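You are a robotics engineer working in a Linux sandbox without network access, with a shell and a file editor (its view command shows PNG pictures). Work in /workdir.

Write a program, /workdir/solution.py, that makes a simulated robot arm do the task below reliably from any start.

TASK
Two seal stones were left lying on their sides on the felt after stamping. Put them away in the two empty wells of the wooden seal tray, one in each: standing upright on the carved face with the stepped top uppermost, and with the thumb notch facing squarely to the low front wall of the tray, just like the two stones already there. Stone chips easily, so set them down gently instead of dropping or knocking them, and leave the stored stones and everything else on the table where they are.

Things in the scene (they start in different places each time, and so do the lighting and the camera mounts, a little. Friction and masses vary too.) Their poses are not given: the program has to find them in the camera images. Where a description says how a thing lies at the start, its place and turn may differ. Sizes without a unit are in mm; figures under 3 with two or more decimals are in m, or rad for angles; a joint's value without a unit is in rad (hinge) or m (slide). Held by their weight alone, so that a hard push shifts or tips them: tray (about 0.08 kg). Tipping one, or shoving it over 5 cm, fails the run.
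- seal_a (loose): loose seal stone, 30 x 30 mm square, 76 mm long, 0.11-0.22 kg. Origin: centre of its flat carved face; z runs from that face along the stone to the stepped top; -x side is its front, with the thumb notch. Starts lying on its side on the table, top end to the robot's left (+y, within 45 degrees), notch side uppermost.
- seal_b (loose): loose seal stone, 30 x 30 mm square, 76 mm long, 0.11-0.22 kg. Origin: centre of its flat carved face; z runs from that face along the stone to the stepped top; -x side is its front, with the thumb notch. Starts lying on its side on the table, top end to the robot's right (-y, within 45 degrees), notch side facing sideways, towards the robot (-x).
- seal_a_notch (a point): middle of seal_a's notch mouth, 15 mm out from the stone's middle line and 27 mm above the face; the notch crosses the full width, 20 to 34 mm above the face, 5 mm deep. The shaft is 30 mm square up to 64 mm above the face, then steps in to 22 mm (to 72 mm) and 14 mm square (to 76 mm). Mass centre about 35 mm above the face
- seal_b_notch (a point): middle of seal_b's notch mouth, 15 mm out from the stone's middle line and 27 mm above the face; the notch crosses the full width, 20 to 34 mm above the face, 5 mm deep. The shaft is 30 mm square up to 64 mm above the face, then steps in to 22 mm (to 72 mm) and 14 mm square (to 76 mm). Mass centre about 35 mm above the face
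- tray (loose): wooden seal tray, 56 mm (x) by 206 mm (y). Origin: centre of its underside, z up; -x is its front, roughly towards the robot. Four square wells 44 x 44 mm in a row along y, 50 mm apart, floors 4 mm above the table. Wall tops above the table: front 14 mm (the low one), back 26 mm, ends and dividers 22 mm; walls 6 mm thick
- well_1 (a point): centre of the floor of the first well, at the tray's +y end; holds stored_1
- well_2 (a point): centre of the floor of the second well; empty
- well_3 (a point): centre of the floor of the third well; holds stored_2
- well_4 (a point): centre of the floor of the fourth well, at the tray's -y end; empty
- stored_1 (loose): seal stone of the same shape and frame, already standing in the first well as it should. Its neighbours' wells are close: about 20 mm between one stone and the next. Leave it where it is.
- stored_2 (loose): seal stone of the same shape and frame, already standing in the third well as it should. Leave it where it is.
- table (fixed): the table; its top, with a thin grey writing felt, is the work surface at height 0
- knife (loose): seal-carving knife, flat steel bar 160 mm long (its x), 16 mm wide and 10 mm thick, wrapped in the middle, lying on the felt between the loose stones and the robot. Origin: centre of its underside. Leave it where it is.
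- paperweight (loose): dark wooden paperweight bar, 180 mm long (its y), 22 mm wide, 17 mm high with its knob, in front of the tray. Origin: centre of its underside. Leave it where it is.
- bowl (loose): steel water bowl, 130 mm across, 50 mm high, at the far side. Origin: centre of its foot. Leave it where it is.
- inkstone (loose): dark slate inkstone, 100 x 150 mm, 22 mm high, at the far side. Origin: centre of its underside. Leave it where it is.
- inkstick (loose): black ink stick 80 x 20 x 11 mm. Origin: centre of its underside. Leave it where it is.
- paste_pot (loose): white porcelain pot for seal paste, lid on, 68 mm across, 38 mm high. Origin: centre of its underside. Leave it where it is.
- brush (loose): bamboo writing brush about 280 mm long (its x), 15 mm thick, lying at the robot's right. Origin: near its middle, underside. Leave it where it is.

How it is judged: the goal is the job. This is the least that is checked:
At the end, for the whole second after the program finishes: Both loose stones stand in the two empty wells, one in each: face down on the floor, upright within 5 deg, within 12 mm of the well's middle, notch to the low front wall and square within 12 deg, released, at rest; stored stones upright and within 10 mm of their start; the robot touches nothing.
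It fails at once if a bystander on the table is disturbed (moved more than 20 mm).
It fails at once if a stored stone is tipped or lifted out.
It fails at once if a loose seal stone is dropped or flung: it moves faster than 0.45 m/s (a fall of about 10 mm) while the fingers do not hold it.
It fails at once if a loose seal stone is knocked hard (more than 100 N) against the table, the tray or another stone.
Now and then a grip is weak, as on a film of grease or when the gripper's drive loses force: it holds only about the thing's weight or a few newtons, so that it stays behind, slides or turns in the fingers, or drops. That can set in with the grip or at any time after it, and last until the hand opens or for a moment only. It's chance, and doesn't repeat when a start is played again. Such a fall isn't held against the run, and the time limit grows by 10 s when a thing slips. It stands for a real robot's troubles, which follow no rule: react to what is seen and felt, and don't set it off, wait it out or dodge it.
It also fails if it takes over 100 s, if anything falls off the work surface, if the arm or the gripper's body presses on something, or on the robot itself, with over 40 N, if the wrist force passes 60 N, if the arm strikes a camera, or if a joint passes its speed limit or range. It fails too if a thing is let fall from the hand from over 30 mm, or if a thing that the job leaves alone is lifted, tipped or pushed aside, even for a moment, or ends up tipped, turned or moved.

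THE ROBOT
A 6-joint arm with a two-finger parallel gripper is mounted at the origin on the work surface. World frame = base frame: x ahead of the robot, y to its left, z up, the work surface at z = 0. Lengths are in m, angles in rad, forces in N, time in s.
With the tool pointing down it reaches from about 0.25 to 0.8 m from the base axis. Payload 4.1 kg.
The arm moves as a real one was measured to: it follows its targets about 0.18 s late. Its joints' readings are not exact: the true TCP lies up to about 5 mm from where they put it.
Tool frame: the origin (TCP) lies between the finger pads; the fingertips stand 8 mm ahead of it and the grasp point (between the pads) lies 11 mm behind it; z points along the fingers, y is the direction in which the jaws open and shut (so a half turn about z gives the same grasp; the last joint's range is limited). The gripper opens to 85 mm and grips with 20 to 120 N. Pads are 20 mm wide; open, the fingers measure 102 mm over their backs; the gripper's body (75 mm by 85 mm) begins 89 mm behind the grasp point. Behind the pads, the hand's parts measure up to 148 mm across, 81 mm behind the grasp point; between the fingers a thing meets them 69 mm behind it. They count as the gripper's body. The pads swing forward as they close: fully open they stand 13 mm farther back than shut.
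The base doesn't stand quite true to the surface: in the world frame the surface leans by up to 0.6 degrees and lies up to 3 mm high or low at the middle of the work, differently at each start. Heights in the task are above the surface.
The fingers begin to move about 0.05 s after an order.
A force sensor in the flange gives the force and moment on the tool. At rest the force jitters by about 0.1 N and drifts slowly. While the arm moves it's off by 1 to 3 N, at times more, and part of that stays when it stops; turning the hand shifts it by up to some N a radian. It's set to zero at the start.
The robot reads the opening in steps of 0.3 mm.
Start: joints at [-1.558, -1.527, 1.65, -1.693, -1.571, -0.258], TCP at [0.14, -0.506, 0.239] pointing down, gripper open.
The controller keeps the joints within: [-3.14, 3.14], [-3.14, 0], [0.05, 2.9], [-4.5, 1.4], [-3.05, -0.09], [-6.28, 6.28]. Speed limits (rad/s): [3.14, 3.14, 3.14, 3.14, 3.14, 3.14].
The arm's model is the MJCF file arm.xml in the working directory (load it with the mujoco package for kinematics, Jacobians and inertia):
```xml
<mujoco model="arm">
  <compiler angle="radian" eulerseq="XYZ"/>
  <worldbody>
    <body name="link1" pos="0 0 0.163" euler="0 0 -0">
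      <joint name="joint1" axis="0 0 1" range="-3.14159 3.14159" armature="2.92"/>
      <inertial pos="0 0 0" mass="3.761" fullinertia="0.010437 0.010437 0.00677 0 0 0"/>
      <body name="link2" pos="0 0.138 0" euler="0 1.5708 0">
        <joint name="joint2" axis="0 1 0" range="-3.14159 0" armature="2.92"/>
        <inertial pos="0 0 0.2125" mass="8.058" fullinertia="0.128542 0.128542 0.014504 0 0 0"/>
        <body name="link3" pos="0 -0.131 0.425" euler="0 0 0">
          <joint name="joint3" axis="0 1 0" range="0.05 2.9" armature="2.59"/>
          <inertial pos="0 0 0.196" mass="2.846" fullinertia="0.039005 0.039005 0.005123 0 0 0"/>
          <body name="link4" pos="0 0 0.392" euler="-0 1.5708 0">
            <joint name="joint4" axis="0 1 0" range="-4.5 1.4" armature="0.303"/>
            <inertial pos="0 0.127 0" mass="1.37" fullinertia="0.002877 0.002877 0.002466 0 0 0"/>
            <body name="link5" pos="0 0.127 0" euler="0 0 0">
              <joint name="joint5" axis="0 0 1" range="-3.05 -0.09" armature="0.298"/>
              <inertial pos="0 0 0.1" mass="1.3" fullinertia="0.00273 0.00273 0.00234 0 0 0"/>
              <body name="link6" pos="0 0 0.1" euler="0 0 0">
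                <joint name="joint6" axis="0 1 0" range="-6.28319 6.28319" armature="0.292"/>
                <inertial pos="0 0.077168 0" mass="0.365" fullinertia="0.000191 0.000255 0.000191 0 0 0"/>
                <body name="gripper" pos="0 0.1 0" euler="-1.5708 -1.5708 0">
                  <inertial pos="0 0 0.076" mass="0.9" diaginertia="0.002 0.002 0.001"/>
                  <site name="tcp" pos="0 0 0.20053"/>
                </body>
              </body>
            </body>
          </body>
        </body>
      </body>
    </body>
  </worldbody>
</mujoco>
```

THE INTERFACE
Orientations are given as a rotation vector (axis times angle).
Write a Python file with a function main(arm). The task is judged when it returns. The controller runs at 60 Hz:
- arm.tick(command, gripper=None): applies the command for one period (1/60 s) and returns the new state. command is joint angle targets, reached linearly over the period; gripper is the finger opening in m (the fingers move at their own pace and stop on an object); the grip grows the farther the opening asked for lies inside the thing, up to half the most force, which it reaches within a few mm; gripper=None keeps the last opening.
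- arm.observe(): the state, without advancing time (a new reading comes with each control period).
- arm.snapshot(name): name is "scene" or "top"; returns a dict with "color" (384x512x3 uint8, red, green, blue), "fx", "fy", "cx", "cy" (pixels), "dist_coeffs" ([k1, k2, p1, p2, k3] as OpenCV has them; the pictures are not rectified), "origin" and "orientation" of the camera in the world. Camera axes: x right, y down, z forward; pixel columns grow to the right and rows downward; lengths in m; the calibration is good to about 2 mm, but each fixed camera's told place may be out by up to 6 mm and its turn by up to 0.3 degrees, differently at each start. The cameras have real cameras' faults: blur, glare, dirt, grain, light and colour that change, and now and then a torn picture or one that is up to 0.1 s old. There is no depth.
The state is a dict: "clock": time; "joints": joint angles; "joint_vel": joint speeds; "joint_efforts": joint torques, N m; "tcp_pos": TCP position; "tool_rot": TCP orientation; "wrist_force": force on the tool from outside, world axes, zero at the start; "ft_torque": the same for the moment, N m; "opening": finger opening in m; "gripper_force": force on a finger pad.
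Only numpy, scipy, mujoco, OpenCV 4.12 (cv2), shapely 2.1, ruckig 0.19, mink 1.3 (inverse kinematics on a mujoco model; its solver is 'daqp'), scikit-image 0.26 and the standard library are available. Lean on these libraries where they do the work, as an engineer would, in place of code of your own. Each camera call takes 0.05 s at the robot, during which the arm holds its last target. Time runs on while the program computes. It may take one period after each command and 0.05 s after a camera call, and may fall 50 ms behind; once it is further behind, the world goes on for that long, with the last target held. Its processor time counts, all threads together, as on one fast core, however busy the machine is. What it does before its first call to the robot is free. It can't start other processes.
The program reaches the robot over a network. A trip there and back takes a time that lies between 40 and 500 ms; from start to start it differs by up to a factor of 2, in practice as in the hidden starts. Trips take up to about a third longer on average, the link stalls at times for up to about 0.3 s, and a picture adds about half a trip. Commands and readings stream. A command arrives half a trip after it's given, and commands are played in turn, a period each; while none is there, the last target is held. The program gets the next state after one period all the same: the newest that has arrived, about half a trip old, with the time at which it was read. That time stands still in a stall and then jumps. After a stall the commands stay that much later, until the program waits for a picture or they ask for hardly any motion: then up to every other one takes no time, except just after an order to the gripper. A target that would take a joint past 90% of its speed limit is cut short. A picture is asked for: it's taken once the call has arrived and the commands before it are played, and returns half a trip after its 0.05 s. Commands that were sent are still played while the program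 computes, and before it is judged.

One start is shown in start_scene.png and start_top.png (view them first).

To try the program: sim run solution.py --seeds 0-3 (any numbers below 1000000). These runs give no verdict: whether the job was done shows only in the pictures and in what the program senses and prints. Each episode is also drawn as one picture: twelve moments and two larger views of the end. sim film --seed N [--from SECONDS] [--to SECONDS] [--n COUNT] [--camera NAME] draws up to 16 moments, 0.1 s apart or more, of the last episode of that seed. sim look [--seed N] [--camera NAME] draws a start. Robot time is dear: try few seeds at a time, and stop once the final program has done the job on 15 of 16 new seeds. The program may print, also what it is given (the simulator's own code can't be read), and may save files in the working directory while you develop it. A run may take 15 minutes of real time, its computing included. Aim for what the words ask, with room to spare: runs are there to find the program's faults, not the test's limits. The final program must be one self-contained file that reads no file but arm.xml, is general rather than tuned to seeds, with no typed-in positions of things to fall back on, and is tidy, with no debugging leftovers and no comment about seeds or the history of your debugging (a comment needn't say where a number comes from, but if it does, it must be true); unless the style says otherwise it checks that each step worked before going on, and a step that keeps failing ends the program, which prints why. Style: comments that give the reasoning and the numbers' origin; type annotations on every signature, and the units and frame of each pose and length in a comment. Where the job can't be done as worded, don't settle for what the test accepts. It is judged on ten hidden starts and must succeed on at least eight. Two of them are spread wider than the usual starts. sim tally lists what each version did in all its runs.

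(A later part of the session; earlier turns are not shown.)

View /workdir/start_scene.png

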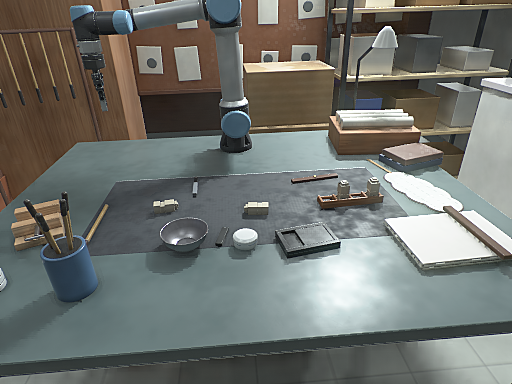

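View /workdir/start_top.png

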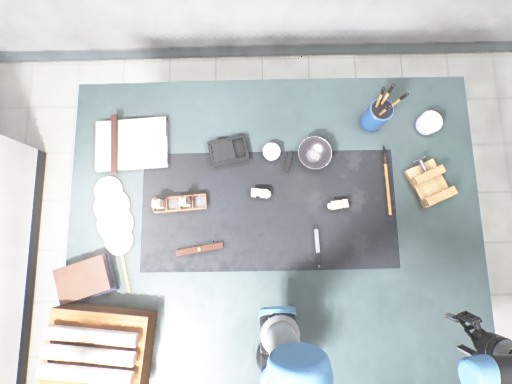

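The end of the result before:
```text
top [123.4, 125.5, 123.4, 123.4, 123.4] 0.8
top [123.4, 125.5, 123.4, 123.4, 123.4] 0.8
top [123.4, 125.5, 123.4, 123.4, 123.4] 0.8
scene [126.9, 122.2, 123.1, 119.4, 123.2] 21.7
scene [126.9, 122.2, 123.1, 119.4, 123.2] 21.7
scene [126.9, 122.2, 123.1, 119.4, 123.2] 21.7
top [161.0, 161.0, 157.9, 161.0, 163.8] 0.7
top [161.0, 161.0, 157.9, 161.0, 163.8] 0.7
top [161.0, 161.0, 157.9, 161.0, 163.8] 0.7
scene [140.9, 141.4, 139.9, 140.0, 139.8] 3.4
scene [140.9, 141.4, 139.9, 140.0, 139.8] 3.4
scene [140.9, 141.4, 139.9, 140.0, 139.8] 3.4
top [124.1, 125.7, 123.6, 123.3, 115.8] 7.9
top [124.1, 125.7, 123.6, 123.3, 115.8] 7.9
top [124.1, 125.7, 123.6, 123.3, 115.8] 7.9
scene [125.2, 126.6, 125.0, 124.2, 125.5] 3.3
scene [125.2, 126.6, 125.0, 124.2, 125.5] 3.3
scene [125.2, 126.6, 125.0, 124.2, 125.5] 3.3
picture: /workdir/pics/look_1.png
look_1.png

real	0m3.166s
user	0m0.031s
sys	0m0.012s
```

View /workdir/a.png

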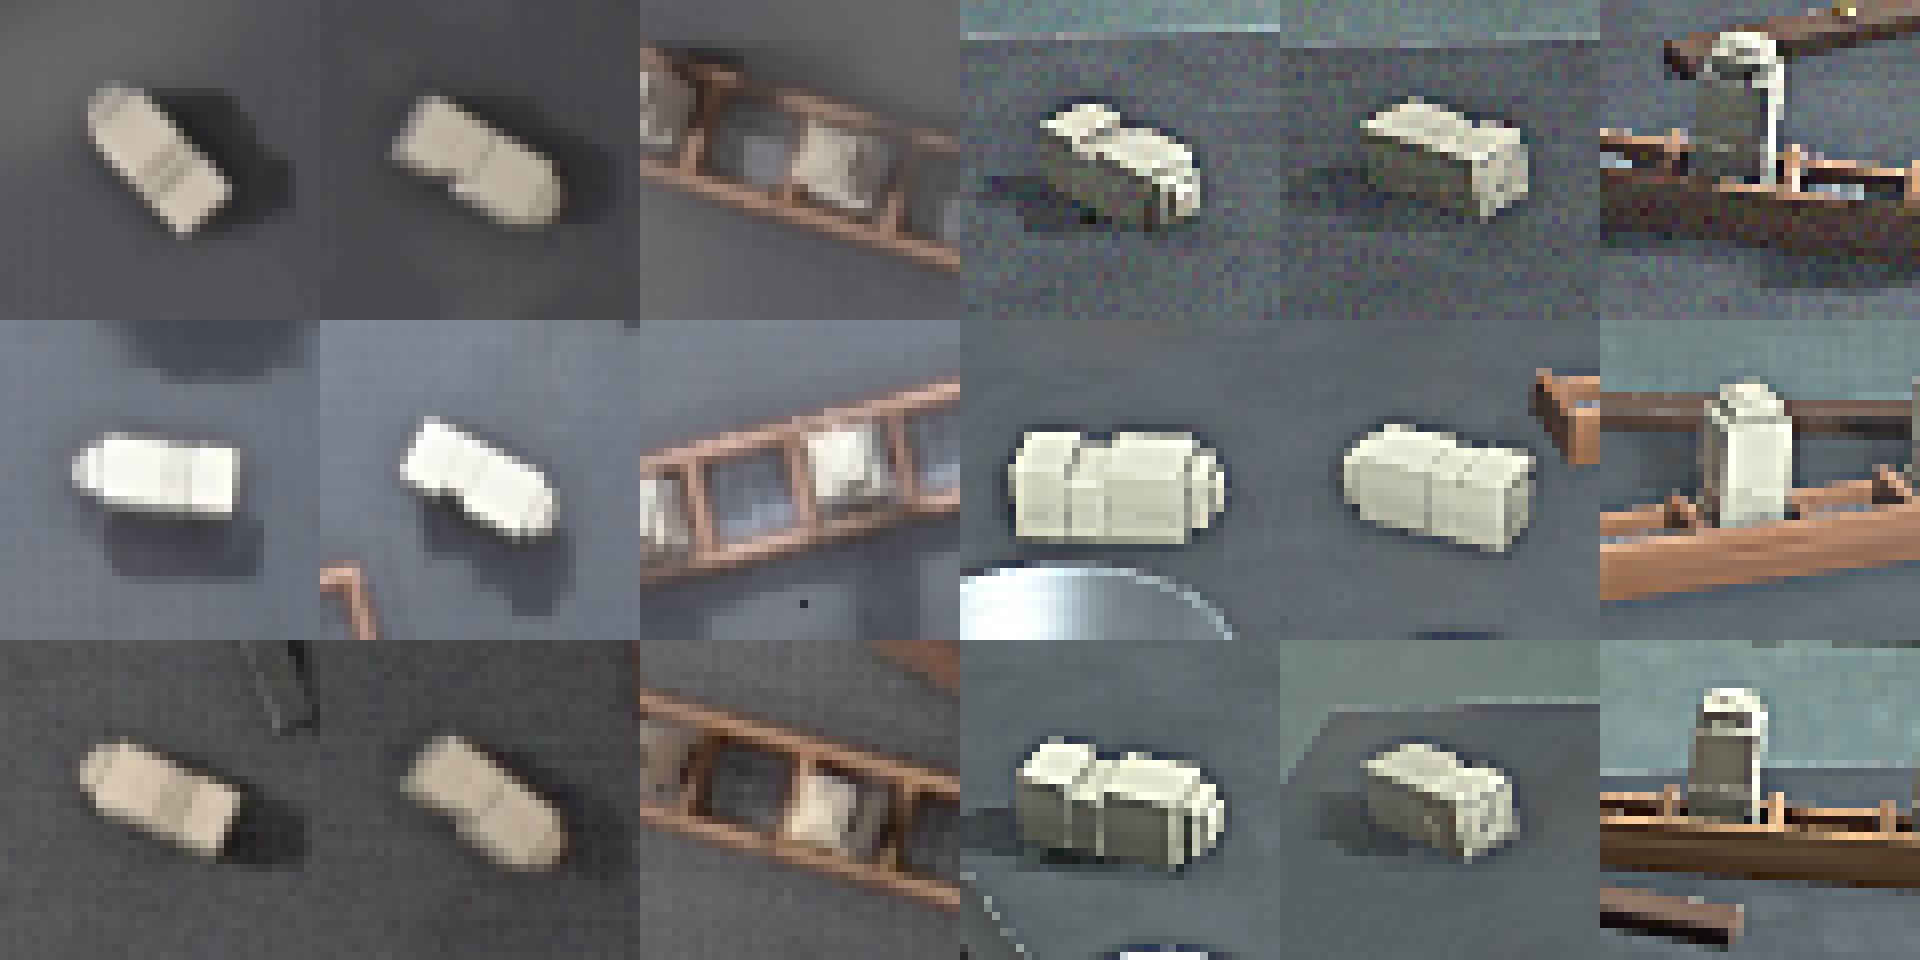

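```bash
cd /workdir; for s in 5 6 7 8 9 10 11 12 13 14 15; do sim look --seed $s --camera top >/dev/null; done; python - <<'E'
import cv2,numpy as np
ims=[cv2.imread(f'pics/look_{i}.png') for i in range(1,13)]
print(ims[0].shape)
s=ims[0].shape[1]/512
ims=[cv2.resize(i[int(115*s):int(290*s),int(110*s):int(420*s)],(620,350),interpolation=cv2.INTER_CUBIC) for i in ims]
cv2.imwrite('a.png',np.vstack([np.hstack(ims[i:i+3]) for i in range(0,12,3)]))
E
cat > dyn.py <<'E'
import numpy as np, pickle, mujoco
from scipy.spatial.transform import Rotation as R
m=mujoco.MjModel.from_xml_path('arm.xml'); d=mujoco.MjData(m)
def ik(p,Rm,q):
    q=q.copy();J=np.zeros((6,6))
    for _ in range(30):
        d.qpos[:]=q; mujoco.mj_kinematics(m,d); mujoco.mj_comPos(m,d)
        e=np.r_[p-d.site_xpos[0],R.from_matrix(Rm@d.site_xmat[0].reshape(3,3).T).as_rotvec()]
        if np.abs(e).max()<1e-6:break
        mujoco.mj_jacSite(m,d,J[:3],J[3:],0); q+=np.linalg.solve(J,e)
    return q
def main(arm):
    s=arm.observe(); q=s['joints'].copy(); p=s['tcp_pos'].copy(); Rm=R.from_rotvec(s['tool_rot']).as_matrix()
    log=[];pics=[]
    def tick(pp,g=None):
        nonlocal q,s
        q=ik(pp,Rm,q); s=arm.tick(q,g); log.append((pp.copy(),g,s))
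    def go(p1,T,g=None):
        nonlocal p
        n=int(T*60)
        for i in range(1,n+1):
            u=i/n;u=u**3*(10-15*u+6*u*u); tick(p+(p1-p)*u,g)
        p=p1.copy()
    go(np.array([.27,-.3,.1]),2); go(p,1); pics.append([arm.snapshot('scene'),arm.snapshot('top'),s])
    go(p,1.5,0.04); go(p,1.5,0.0); pics.append([arm.snapshot('scene'),arm.snapshot('top'),s])
    go(np.array([.27,-.3,.018]),1.2); go(p,1.0)
    f0=s['wrist_force'][2]
    while s['wrist_force'][2]-f0<3 and p[2]>-0.005:
        p=p-[0,0,.003/60]; tick(p)
    go(p,1.0); go(p+[0,0,.004],1.5); go(p+[0,0,.1],1); go(p,1.5,.085)
    pickle.dump((log,pics),open('data/dyn.pkl','wb'))
E
sim run dyn.py --seeds 1; python -c "import matplotlib; print('mpl')"
```

View /workdir/a.png

```text
(384, 512, 3)
seed 1: ran (18.18 s)
  peaks (forces smoothed over 0.04 s; joint_speed as a share of its limit): {'wrist_N': 43.51, 'joint_speed': 0.18}
seed 1 drawn, picture: /workdir/pics/film_5_1.png
1 run
Traceback (most recent call last):
  File "<string>", line 1, in <module>
    import matplotlib; print('mpl')
    ^^^^^^^^^^^^^^^^^
ModuleNotFoundError: No module named 'matplotlib'
```

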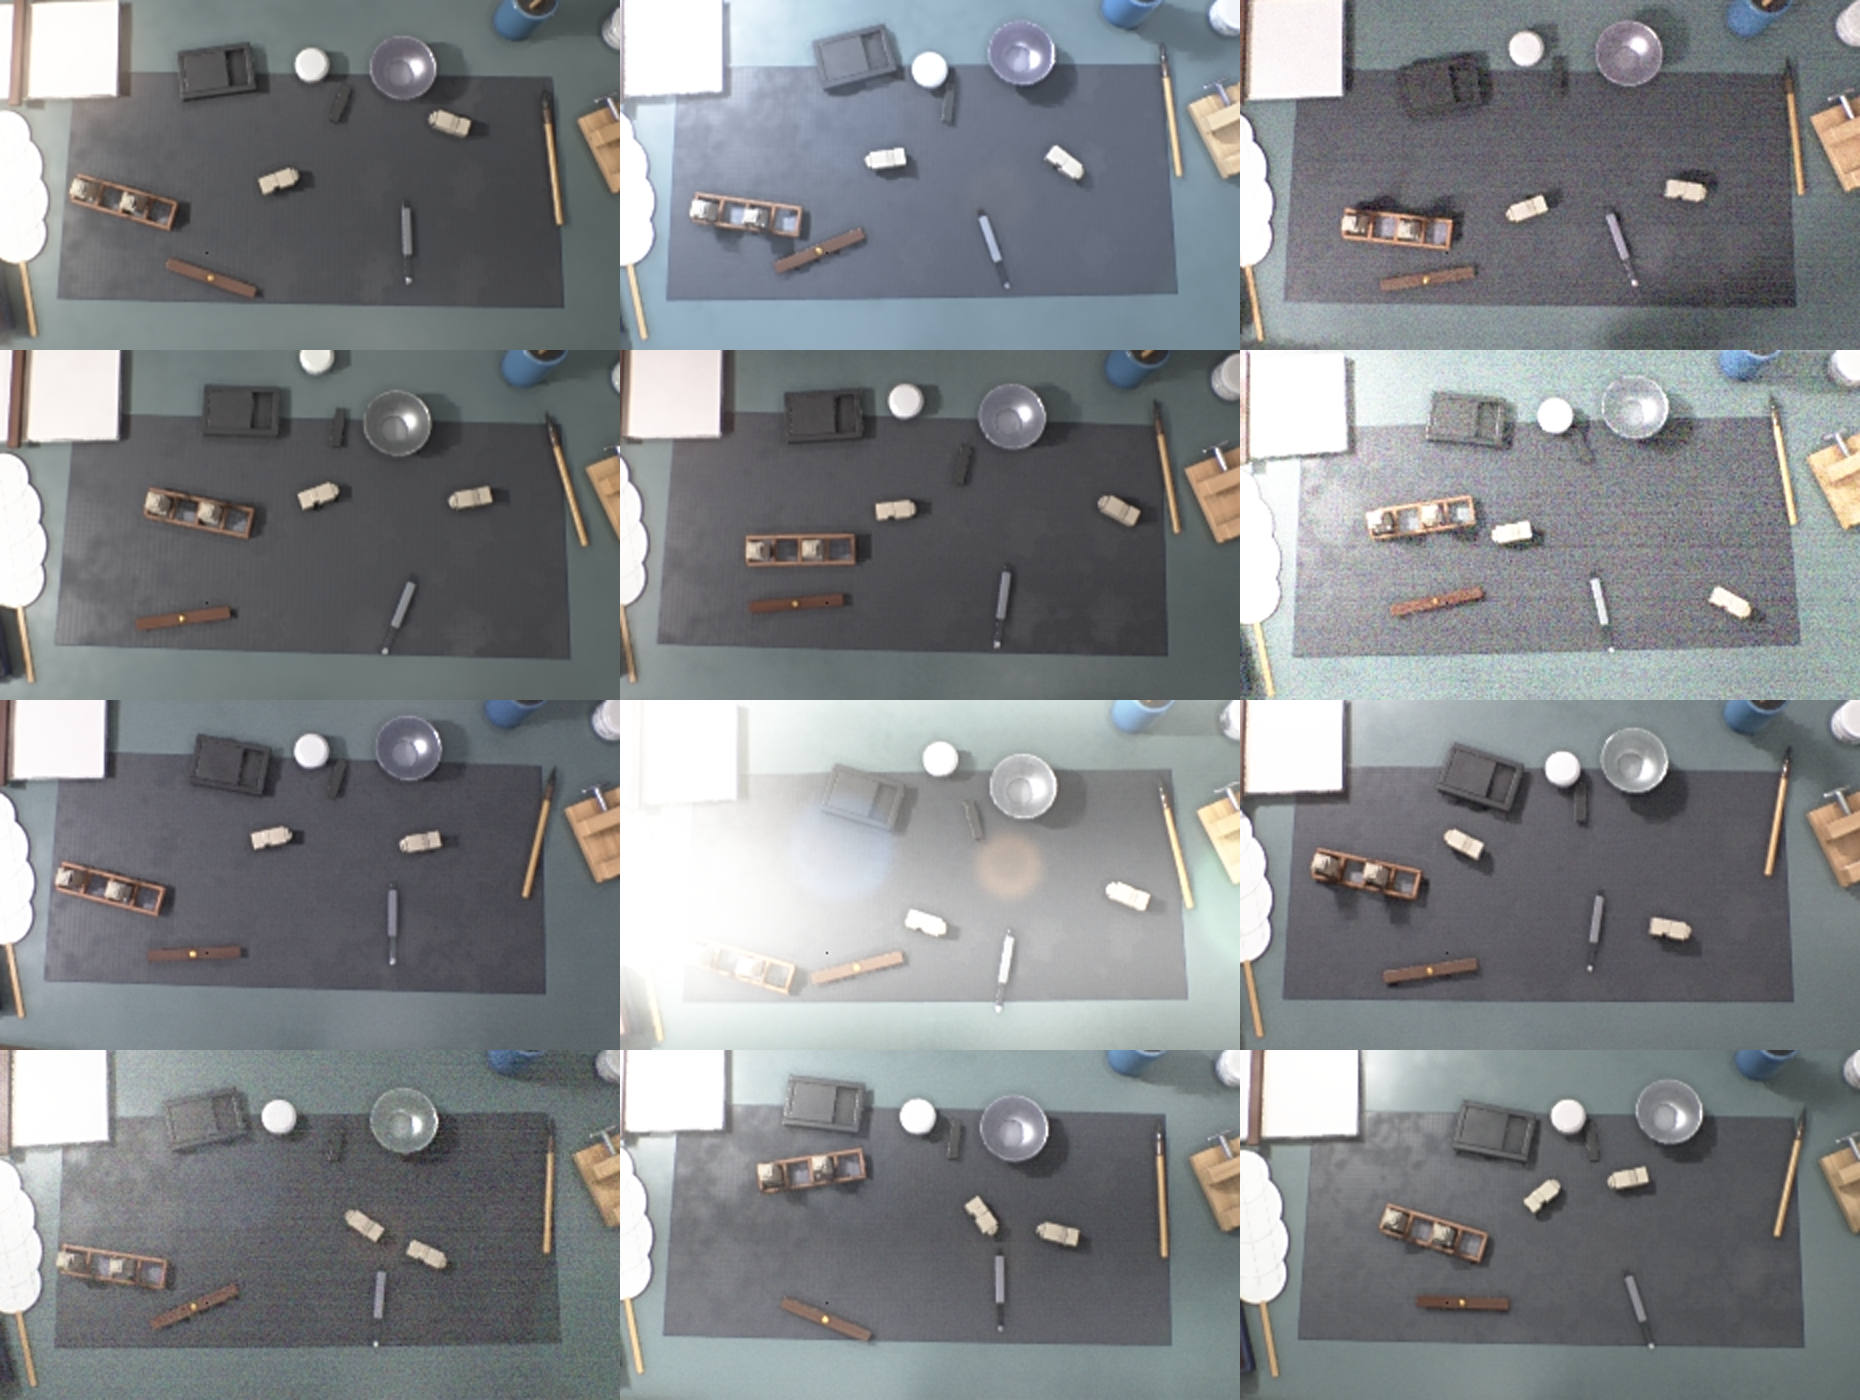

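```bash
cd /workdir; python - <<'E'
import pickle,numpy as np,cv2
np.set_printoptions(precision=2,suppress=True,linewidth=200)
log,pics=pickle.load(open('data/dyn.pkl','rb'))
for i,(p,g,s) in enumerate(log):
    if i%10==0 or (s['wrist_force'][2]>1.5 and i%3==0 and i>400): print(i,round(s['clock'],2),p*1e3,s['tcp_pos']*1e3,g,round(s['opening']*1e3,1),round(s['gripper_force'],1),s['wrist_force'],s['ft_torque'])
o=[]
for a,b,s in pics:
    o.append(np.hstack([cv2.resize(a['color'][30:200,90:260],None,fx=4,fy=4,interpolation=cv2.INTER_CUBIC),cv2.resize(b['color'][200:370,270:440],None,fx=4,fy=4,interpolation=cv2.INTER_CUBIC)]))
cv2.imwrite('a.png',np.vstack(o)[...,::-1])
E
```

View /workdir/a.png

View /workdir/pics/film_5_1.png

```text
0 0.0 [ 140.43 -505.85  239.15] [ 140.43 -505.86  239.15] None 85.3 0.0 [0. 0. 0.] [0.01 0.   0.  ]
10 0.12 [ 141.3  -504.48  238.22] [ 140.43 -505.86  239.15] None 85.3 0.0 [ 0.07  0.31 -0.03] [0.01 0.   0.  ]
20 0.28 [ 145.68 -497.52  233.52] [ 140.57 -505.65  239.02] None 85.3 0.0 [0.11 0.01 0.16] [-0.01  0.01 -0.01]
30 0.45 [ 155.01 -482.7   223.5 ] [ 141.89 -503.51  237.52] None 85.3 0.0 [-0.53  0.14  0.58] [-0.04  0.02 -0.  ]
40 0.62 [ 169.24 -460.08  208.21] [ 146.67 -496.02  232.46] None 85.3 0.0 [-0.54  0.13 -0.01] [-0.05  0.03  0.01]
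50 0.78 [ 187.27 -431.45  188.85] [ 156.26 -481.    222.28] None 85.3 0.0 [-0.18  0.01 -0.59] [-0.04  0.03 -0.  ]
60 0.95 [ 207.24 -399.71  167.4 ] [ 170.6  -458.55  207.07] None 85.3 0.0 [-0.06  0.11  0.28] [-0.04  0.02 -0.01]
70 1.11 [ 226.99 -368.33  146.19] [ 187.61 -431.87  189.  ] None 85.3 0.0 [-1.23  0.42 -0.59] [-0.02  0.01  0.01]
80 1.29 [ 244.39 -340.7   127.51] [ 209.32 -397.66  165.83] None 85.3 0.0 [-0.21 -0.11  1.95] [-0.01  0.    0.  ]
90 1.46 [ 257.7  -319.54  113.21] [ 228.59 -367.03  145.1 ] None 85.3 0.0 [ 0.87  1.89 -1.26] [ 0.03 -0.01 -0.01]
100 1.62 [ 266.   -306.35  104.29] [ 245.28 -340.23  127.02] None 85.3 0.0 [-0.35  1.67 -1.06] [ 0.07 -0.05 -0.  ]
110 1.78 [ 269.51 -300.77  100.52] [ 257.01 -321.19  114.22] None 85.3 0.0 [-0.79  0.96  0.43] [ 0.05 -0.03 -0.  ]
120 1.96 [ 270. -300.  100.] [ 265.37 -307.54  105.06] None 85.3 0.0 [ 0.34  0.48 -0.13] [ 0.03 -0.04  0.01]
130 2.12 [ 270. -300.  100.] [ 268.84 -301.91  101.32] None 85.3 0.0 [-0.    0.25 -0.5 ] [ 0.03 -0.01  0.  ]
140 2.28 [ 270. -300.  100.] [ 269.8  -300.32  100.22] None 85.3 0.0 [ 0.34  0.29 -0.04] [ 0.01 -0.01 -0.01]
150 2.45 [ 270. -300.  100.] [ 269.97 -300.05  100.04] None 85.3 0.0 [-0.09  0.34 -0.15] [ 0.01 -0.    0.  ]
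160 2.62 [ 270. -300.  100.] [ 270.   -300.01  100.01] None 85.3 0.0 [-0.28  0.43 -0.4 ] [ 0.01 -0.   -0.01]
170 2.77 [ 270. -300.  100.] [ 270.   -300.01  100.01] None 85.3 0.0 [-0.25  0.29 -0.22] [ 0.01 -0.    0.01]
180 3.45 [ 270. -300.  100.] [ 270.01 -300.    100.01] 0.04 85.3 0.0 [-0.33  0.62 -0.29] [0.01 0.   0.  ]
190 3.62 [ 270. -300.  100.] [ 270. -300.  100.] 0.04 85.0 0.0 [-0.05  0.37 -0.43] [-0.   -0.01  0.  ]
200 3.78 [ 270. -300.  100.] [ 270. -300.  100.] 0.04 60.9 0.0 [-0.29  0.26 -0.47] [-0.   -0.01 -0.  ]
210 3.95 [ 270. -300.  100.] [ 270. -300.  100.] 0.04 40.3 0.0 [-0.11  0.28 -0.29] [ 0.01 -0.   -0.  ]
220 4.12 [ 270. -300.  100.] [ 270.   -300.01  100.01] 0.04 39.9 0.0 [-0.26  0.45 -0.2 ] [ 0.01  0.   -0.  ]
230 4.27 [ 270. -300.  100.] [ 270. -300.  100.] 0.04 39.9 0.0 [-0.31  0.39 -0.28] [0.02 0.01 0.  ]
240 4.43 [ 270. -300.  100.] [ 270. -300.  100.] 0.04 39.9 0.0 [-0.18  0.4  -0.25] [ 0. -0. -0.]
250 4.61 [ 270. -300.  100.] [ 270. -300.  100.] 0.04 39.9 0.0 [-0.28  0.46 -0.55] [ 0.01 -0.   -0.  ]
260 4.78 [ 270. -300.  100.] [ 270. -300.  100.] 0.04 39.9 0.0 [-0.27  0.55 -0.15] [ 0.01 -0.01  0.  ]
270 4.95 [ 270. -300.  100.] [ 270. -300.  100.] 0.0 39.9 0.0 [-0.17  0.28 -0.27] [ 0.01 -0.   -0.01]
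280 5.12 [ 270. -300.  100.] [ 270. -300.  100.] 0.0 39.3 0.0 [-0.1   0.38 -0.18] [ 0.01 -0.01 -0.01]
290 5.26 [ 270. -300.  100.] [ 270. -300.  100.] 0.0 19.0 0.0 [-0.35  0.46 -0.13] [ 0.01 -0.01 -0.01]
300 5.45 [ 270. -300.  100.] [ 270.01 -300.    100.01] 0.0 0.0 0.0 [-0.35  0.31 -0.37] [ 0.01 -0.   -0.  ]
310 5.61 [ 270. -300.  100.] [ 270. -300.  100.] 0.0 0.0 0.0 [-0.28  0.38 -0.19] [ 0.   -0.01  0.  ]
320 5.78 [ 270. -300.  100.] [ 270. -300.  100.] 0.0 0.0 0.0 [-0.14  0.4  -0.34] [ 0.02  0.   -0.01]
330 5.95 [ 270. -300.  100.] [ 270. -300.  100.] 0.0 0.0 0.0 [-0.33  0.49 -0.44] [0.01 0.01 0.  ]
340 6.11 [ 270. -300.  100.] [ 270. -300.  100.] 0.0 0.0 0.0 [-0.37  0.42 -0.18] [-0.   -0.   -0.01]
350 6.28 [ 270. -300.  100.] [ 270. -300.  100.] 0.0 0.0 0.0 [-0.29  0.38 -0.06] [ 0.01 -0.   -0.  ]
360 6.92 [ 270. -300.  100.] [ 270. -300.  100.] None 0.0 0.0 [-0.23  0.5  -0.22] [ 0. -0. -0.]
370 7.09 [ 270.   -300.     97.71] [ 270. -300.  100.] None 0.0 0.0 [-0.23  0.39 -0.22] [ 0.01  0.   -0.01]
380 7.24 [ 270.   -300.     87.52] [ 270.01 -300.02   99.72] None 0.0 0.0 [-0.26  0.21 -0.35] [ 0.    0.01 -0.01]
390 7.42 [ 270.   -300.     69.54] [ 270.03 -300.06   95.24] None 0.0 0.0 [-0.39  0.05  0.62] [-0.   -0.01  0.  ]
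400 7.58 [ 270.   -300.     48.46] [ 270.08 -300.17   84.7 ] None 0.0 0.0 [-0.24  0.27  0.78] [ 0.   -0.01  0.01]
410 7.76 [ 270.   -300.     30.48] [ 270.11 -300.25   66.21] None 0.0 0.0 [ 0.42 -1.39  2.34] [-0.01 -0.01  0.01]
414 7.83 [ 270.   -300.     25.33] [ 270.11 -300.25   58.15] None 0.0 0.0 [-0.99  1.66  1.88] [-0. -0. -0.]
420 7.92 [ 270.   -300.     20.29] [ 270.09 -300.21   47.2 ] None 0.0 0.0 [-1.03 -0.55  0.84] [-0.   -0.01  0.  ]
430 8.09 [ 270. -300.   18.] [ 270.02 -300.06   29.94] None 0.0 0.0 [-0.13  0.6   0.15] [-0.   -0.01  0.01]
440 8.25 [ 270. -300.   18.] [ 269.99 -299.98   21.33] None 0.0 0.0 [-0.63  0.62 -0.19] [ 0.01 -0.01 -0.01]
450 8.43 [ 270. -300.   18.] [ 269.99 -299.96   18.52] None 0.0 0.0 [-0.1  -0.01  0.21] [-0.   -0.01 -0.  ]
460 8.59 [ 270. -300.   18.] [ 270.   -299.99   18.08] None 0.0 0.0 [-0.03  0.26  0.36] [ 0. -0. -0.]
470 8.75 [ 270. -300.   18.] [ 270.   -300.     18.02] None 0.0 0.0 [-0.02  0.19  0.49] [-0.  0. -0.]
480 8.91 [ 270. -300.   18.] [ 270.   -300.01   18.01] None 0.0 0.0 [-0.17  0.19  0.27] [-0.   -0.   -0.01]
490 9.09 [ 270. -300.   18.] [ 270. -300.   18.] None 0.0 0.0 [-0.21  0.22  0.4 ] [-0.   -0.01 -0.  ]
500 9.26 [ 270.   -300.     17.55] [ 270. -300.   18.] None 0.0 0.0 [-0.19  0.3   0.59] [-0.01 -0.   -0.01]
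510 9.43 [ 270.   -300.     17.05] [ 270.01 -300.01   17.88] None 0.0 0.0 [-0.33  0.37  0.31] [ 0. -0.  0.]
520 9.57 [ 270.   -300.     16.55] [ 270.   -300.01   17.53] None 0.0 0.0 [0.01 0.38 0.74] [ 0.   -0.01 -0.01]
530 9.76 [ 270.   -300.     16.05] [ 270.   -300.     17.01] None 0.0 0.0 [-0.07  0.26  0.8 ] [-0.01 -0.   -0.01]
540 9.92 [ 270.   -300.     15.55] [ 270.   -300.     16.54] None 0.0 0.0 [-0.44  0.16  0.41] [-0.01  0.   -0.01]
550 10.09 [ 270.   -300.     15.05] [ 270.01 -300.     16.02] None 0.0 0.0 [0.1  0.23 0.4 ] [-0. -0. -0.]
560 10.26 [ 270.   -300.     14.55] [ 270.   -300.     15.52] None 0.0 0.0 [0.26 0.17 0.46] [-0.01  0.    0.01]
570 10.43 [ 270.   -300.     14.05] [ 270.   -300.     15.02] None 0.0 0.0 [0.16 0.17 0.66] [-0.01 -0.01  0.  ]
580 10.57 [ 270.   -300.     13.55] [ 270.   -300.     14.59] None 0.0 0.0 [0.22 0.35 0.22] [-0.01 -0.    0.  ]
590 10.76 [ 270.   -300.     13.05] [ 270.   -300.     14.02] None 0.0 0.0 [0.08 0.23 0.15] [ 0.   -0.01  0.  ]
600 10.93 [ 270.   -300.     12.55] [ 270.   -300.     13.52] None 0.0 0.0 [0.6  0.17 0.41] [-0.   -0.01  0.02]
610 11.08 [ 270.   -300.     12.05] [ 270.   -300.01   13.05] None 0.0 0.0 [0.22 0.46 0.76] [-0.   -0.    0.01]
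620 11.25 [ 270.   -300.     11.55] [ 270.   -300.     12.54] None 0.0 0.0 [0.54 0.21 0.31] [-0.   -0.    0.01]
630 11.43 [ 270.   -300.     11.05] [ 270.   -300.     12.02] None 0.0 0.0 [ 0.75  0.21 -0.  ] [-0.01 -0.01  0.01]
640 11.58 [ 270.   -300.     10.55] [ 270.   -300.01   11.55] None 0.0 0.0 [0.78 0.1  0.31] [0.   0.   0.02]
650 11.76 [ 270.   -300.     10.05] [ 270.   -300.02   11.05] None 0.0 3.2 [-0.58  2.49  6.44] [0.72 0.39 0.  ]
651 11.78 [ 270.   -300.     10.05] [ 270.   -300.03   11.03] None 0.0 4.4 [-1.15  3.71  8.79] [ 1.06  0.56 -0.01]
654 11.82 [ 270.   -300.     10.05] [ 270.01 -300.05   11.  ] None 0.0 7.3 [-2.54  6.02 14.69] [ 1.85  0.96 -0.01]
657 11.87 [ 270.   -300.     10.05] [ 270.02 -300.06   10.98] None 0.0 9.8 [-3.7   8.19 19.54] [2.49 1.3  0.  ]
660 11.93 [ 270.   -300.     10.05] [ 270.03 -300.08   10.94] None 0.0 13.1 [-5.05 11.02 26.44] [ 3.39  1.75 -0.01]
663 11.97 [ 270.   -300.     10.05] [ 270.04 -300.09   10.91] None 0.0 15.8 [-6.36 13.28 31.73] [ 4.13  2.12 -0.01]
666 12.01 [ 270.   -300.     10.05] [ 270.05 -300.1    10.91] None 0.0 17.0 [-6.68 14.24 34.24] [ 4.47  2.29 -0.01]
669 12.07 [ 270.   -300.     10.05] [ 270.05 -300.11   10.89] None 0.0 18.3 [-7.31 15.25 36.65] [ 4.83  2.5  -0.01]
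670 12.08 [ 270.   -300.     10.05] [ 270.06 -300.11   10.89] None 0.0 18.5 [-7.4  15.59 37.02] [ 4.89  2.53 -0.01]
672 12.12 [ 270.   -300.     10.05] [ 270.05 -300.11   10.89] None 0.0 18.9 [-7.68 16.08 37.88] [ 4.99  2.58 -0.01]
675 12.18 [ 270.   -300.     10.05] [ 270.06 -300.12   10.88] None 0.0 19.2 [-8.07 16.34 38.48] [ 5.09  2.64 -0.01]
678 12.22 [ 270.   -300.     10.05] [ 270.06 -300.12   10.88] None 0.0 19.3 [-7.76 16.61 38.78] [ 5.12  2.66 -0.01]
680 12.25 [ 270.   -300.     10.05] [ 270.06 -300.11   10.88] None 0.0 19.4 [-7.8  16.72 38.92] [ 5.16  2.68 -0.01]
681 12.27 [ 270.   -300.     10.05] [ 270.06 -300.12   10.88] None 0.0 19.4 [-7.95 16.65 38.79] [ 5.16  2.68 -0.01]
684 12.32 [ 270.   -300.     10.05] [ 270.06 -300.12   10.88] None 0.0 19.5 [-8.05 16.74 39.14] [ 5.18  2.68 -0.01]
687 12.37 [ 270.   -300.     10.05] [ 270.06 -300.12   10.88] None 0.0 19.5 [-8.08 16.79 39.06] [ 5.19  2.69 -0.01]
690 12.42 [ 270.   -300.     10.05] [ 270.06 -300.12   10.88] None 0.0 19.5 [-8.   16.51 39.3 ] [ 5.2   2.69 -0.01]
693 12.47 [ 270.   -300.     10.05] [ 270.06 -300.12   10.88] None 0.0 19.5 [-7.96 16.76 39.31] [ 5.19  2.71 -0.01]
696 12.52 [ 270.   -300.     10.05] [ 270.06 -300.11   10.88] None 0.0 19.5 [-8.14 16.86 39.32] [ 5.19  2.69 -0.01]
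699 12.57 [ 270.   -300.     10.05] [ 270.06 -300.11   10.88] None 0.0 19.5 [-7.99 16.72 39.28] [ 5.21  2.7  -0.01]
700 12.58 [ 270.   -300.     10.05] [ 270.06 -300.12   10.88] None 0.0 19.5 [-8.02 16.85 39.03] [ 5.2   2.69 -0.01]
702 12.62 [ 270.   -300.     10.05] [ 270.06 -300.12   10.88] None 0.0 19.6 [-8.02 16.85 39.27] [ 5.2   2.7  -0.01]
705 12.67 [ 270.   -300.     10.05] [ 270.06 -300.12   10.88] None 0.0 19.6 [-8.12 16.78 39.23] [ 5.2   2.7  -0.01]
708 12.72 [ 270.   -300.     10.05] [ 270.06 -300.11   10.88] None 0.0 19.5 [-8.07 16.81 39.16] [ 5.2   2.69 -0.01]
710 12.76 [ 270.   -300.     10.05] [ 270.06 -300.11   10.88] None 0.0 19.6 [-8.07 17.   39.26] [ 5.2   2.7  -0.01]
711 12.78 [ 270.   -300.     10.05] [ 270.06 -300.12   10.88] None 0.0 19.6 [-8.02 16.87 39.17] [ 5.19  2.7  -0.02]
714 12.82 [ 270.   -300.     10.05] [ 270.06 -300.12   10.88] None 0.0 19.6 [-8.18 17.01 39.31] [ 5.19  2.69 -0.01]
717 12.88 [ 270.   -300.     10.07] [ 270.06 -300.12   10.88] None 0.0 19.5 [-8.02 16.98 39.25] [ 5.2   2.71 -0.02]
720 12.93 [ 270.  -300.    10.1] [ 270.06 -300.11   10.88] None 0.0 19.5 [-8.09 16.61 39.32] [ 5.21  2.71 -0.01]
723 12.97 [ 270.   -300.     10.15] [ 270.06 -300.12   10.88] None 0.0 19.6 [-8.07 16.83 39.26] [ 5.2   2.7  -0.01]
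726 13.03 [ 270.   -300.     10.22] [ 270.06 -300.12   10.88] None 0.0 19.5 [-8.2  16.87 39.29] [ 5.19  2.71 -0.01]
729 13.07 [ 270.   -300.     10.32] [ 270.06 -300.12   10.88] None 0.0 19.3 [-8.09 16.88 38.99] [ 5.14  2.68 -0.01]
730 13.09 [ 270.   -300.     10.36] [ 270.06 -300.12   10.88] None 0.0 19.2 [-7.8  16.69 38.53] [ 5.13  2.66 -0.01]
732 13.12 [ 270.   -300.     10.44] [ 270.06 -300.11   10.89] None 0.0 19.1 [-7.72 16.41 38.4 ] [ 5.09  2.65 -0.01]
735 13.18 [ 270.   -300.     10.59] [ 270.06 -300.11   10.89] None 0.0 18.5 [-7.69 15.91 37.1 ] [ 4.93  2.57 -0.01]
738 13.22 [ 270.   -300.     10.76] [ 270.06 -300.11   10.91] None 0.0 17.5 [-7.06 14.88 35.49] [ 4.68  2.45 -0.02]
740 13.26 [ 270.   -300.     10.89] [ 270.05 -300.1    10.91] None 0.0 16.2 [-6.8  14.17 32.66] [ 4.35  2.29 -0.01]
741 13.28 [ 270.   -300.     10.96] [ 270.05 -300.1    10.92] None 0.0 15.7 [-6.69 13.56 31.57] [ 4.21  2.22 -0.01]
744 13.31 [ 270.   -300.     11.17] [ 270.05 -300.1    10.94] None 0.0 14.5 [-5.9  12.61 29.28] [ 3.89  2.06 -0.  ]
747 13.38 [ 270.  -300.    11.4] [ 270.03 -300.08   10.96] None 0.0 11.5 [-4.74 10.21 23.23] [ 3.09  1.66 -0.01]
750 13.42 [ 270.   -300.     11.64] [ 270.03 -300.05   10.98] None 0.0 9.2 [-3.9   8.16 18.67] [ 2.52  1.38 -0.01]
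753 13.47 [ 270.   -300.     11.88] [ 270.01 -300.01   11.02] None 0.0 5.6 [-2.57  5.24 11.62] [ 1.62  0.91 -0.01]
756 13.5 [ 270.   -300.     12.13] [ 270.01 -300.01   11.04] None 0.0 3.9 [-1.74  3.78  8.19] [ 1.16  0.67 -0.01]
760 13.58 [ 270.   -300.     12.46] [ 270.   -299.99   11.13] None 0.0 0.0 [ 0.15 -0.2   0.2 ] [-0.   -0.01  0.01]
770 13.76 [ 270.   -300.     13.21] [ 270.   -300.     11.81] None 0.0 0.0 [0.45 0.25 0.16] [ 0.01 -0.01  0.01]
780 13.93 [ 270.   -300.     13.74] [ 270.  -300.    12.6] None 0.0 0.0 [ 0.29  0.58 -0.55] [ 0.01 -0.01  0.01]
790 14.09 [ 270. -300.   14.] [ 270.   -300.01   13.29] None 0.0 0.0 [ 0.24  0.42 -0.05] [ 0.   -0.01  0.01]
800 14.26 [ 270.   -300.     14.05] [ 270.01 -300.     13.77] None 0.0 0.0 [0.31 0.16 0.01] [ 0.01 -0.    0.  ]
810 14.43 [ 270.  -300.    17.6] [ 270.01 -300.01   13.99] None 0.0 0.0 [ 0.37  0.37 -0.41] [ 0. -0.  0.]
820 14.57 [ 270.   -300.     35.04] [ 269.98 -299.95   14.38] None 0.0 0.0 [ 0.07  0.85 -0.59] [ 0.01 -0.   -0.  ]
830 14.75 [ 270.   -300.     64.05] [ 269.93 -299.87   21.07] None 0.0 0.0 [ 0.7   0.02 -1.48] [ 0.01 -0.    0.  ]
840 14.92 [ 270.   -300.     93.06] [ 270.03 -300.09   39.62] None 0.0 0.0 [-0.04  0.76 -0.51] [ 0.   -0.01 -0.01]
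850 15.09 [ 270.  -300.   110.5] [ 270.18 -300.42   68.19] None 0.0 0.0 [ 0.11 -0.81  0.97] [ 0.   -0.01 -0.  ]
860 15.26 [ 270.   -300.    114.05] [ 270.21 -300.5    94.21] None 0.0 0.0 [ 0.15  1.08 -0.45] [ 0.02 -0.    0.  ]
870 15.43 [ 270.   -300.    114.05] [ 270.14 -300.31  109.12] 0.085 0.0 0.0 [ 0.45 -0.48  1.23] [ 0.01 -0.   -0.  ]
880 15.53 [ 270.   -300.    114.05] [ 270.07 -300.15  112.49] 0.085 13.3 0.0 [ 0.02  0.4  -0.3 ] [ 0.02 -0.    0.01]
890 15.76 [ 270.   -300.    114.05] [ 270.02 -300.03  113.93] 0.085 47.2 0.0 [-0.15  0.33 -0.65] [ 0.01 -0.01 -0.  ]
900 15.92 [ 270.   -300.    114.05] [ 270.   -300.01  114.03] 0.085 71.0 0.0 [-0.16  0.42 -0.41] [ 0.03 -0.    0.  ]
910 16.08 [ 270.   -300.    114.05] [ 270.   -300.    114.05] 0.085 85.0 0.0 [-0.2   0.11 -0.61] [ 0.01 -0.01 -0.01]
920 16.26 [ 270.   -300.    114.05] [ 270.   -300.    114.05] 0.085 85.0 0.0 [-0.3   0.05 -0.49] [ 0.01  0.   -0.01]
930 16.41 [ 270.   -300.    114.05] [ 270.   -299.99  114.05] 0.085 85.0 0.0 [-0.47  0.1  -0.33] [ 0.02 -0.    0.  ]
940 16.59 [ 270.   -300.    114.05] [ 270.   -300.    114.06] 0.085 85.0 0.0 [-0.3   0.11 -0.64] [ 0.01  0.   -0.01]
950 16.76 [ 270.   -300.    114.05] [ 270.   -300.    114.06] 0.085 85.0 0.0 [-0.34  0.06 -0.64] [ 0.01 -0.01 -0.  ]
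```

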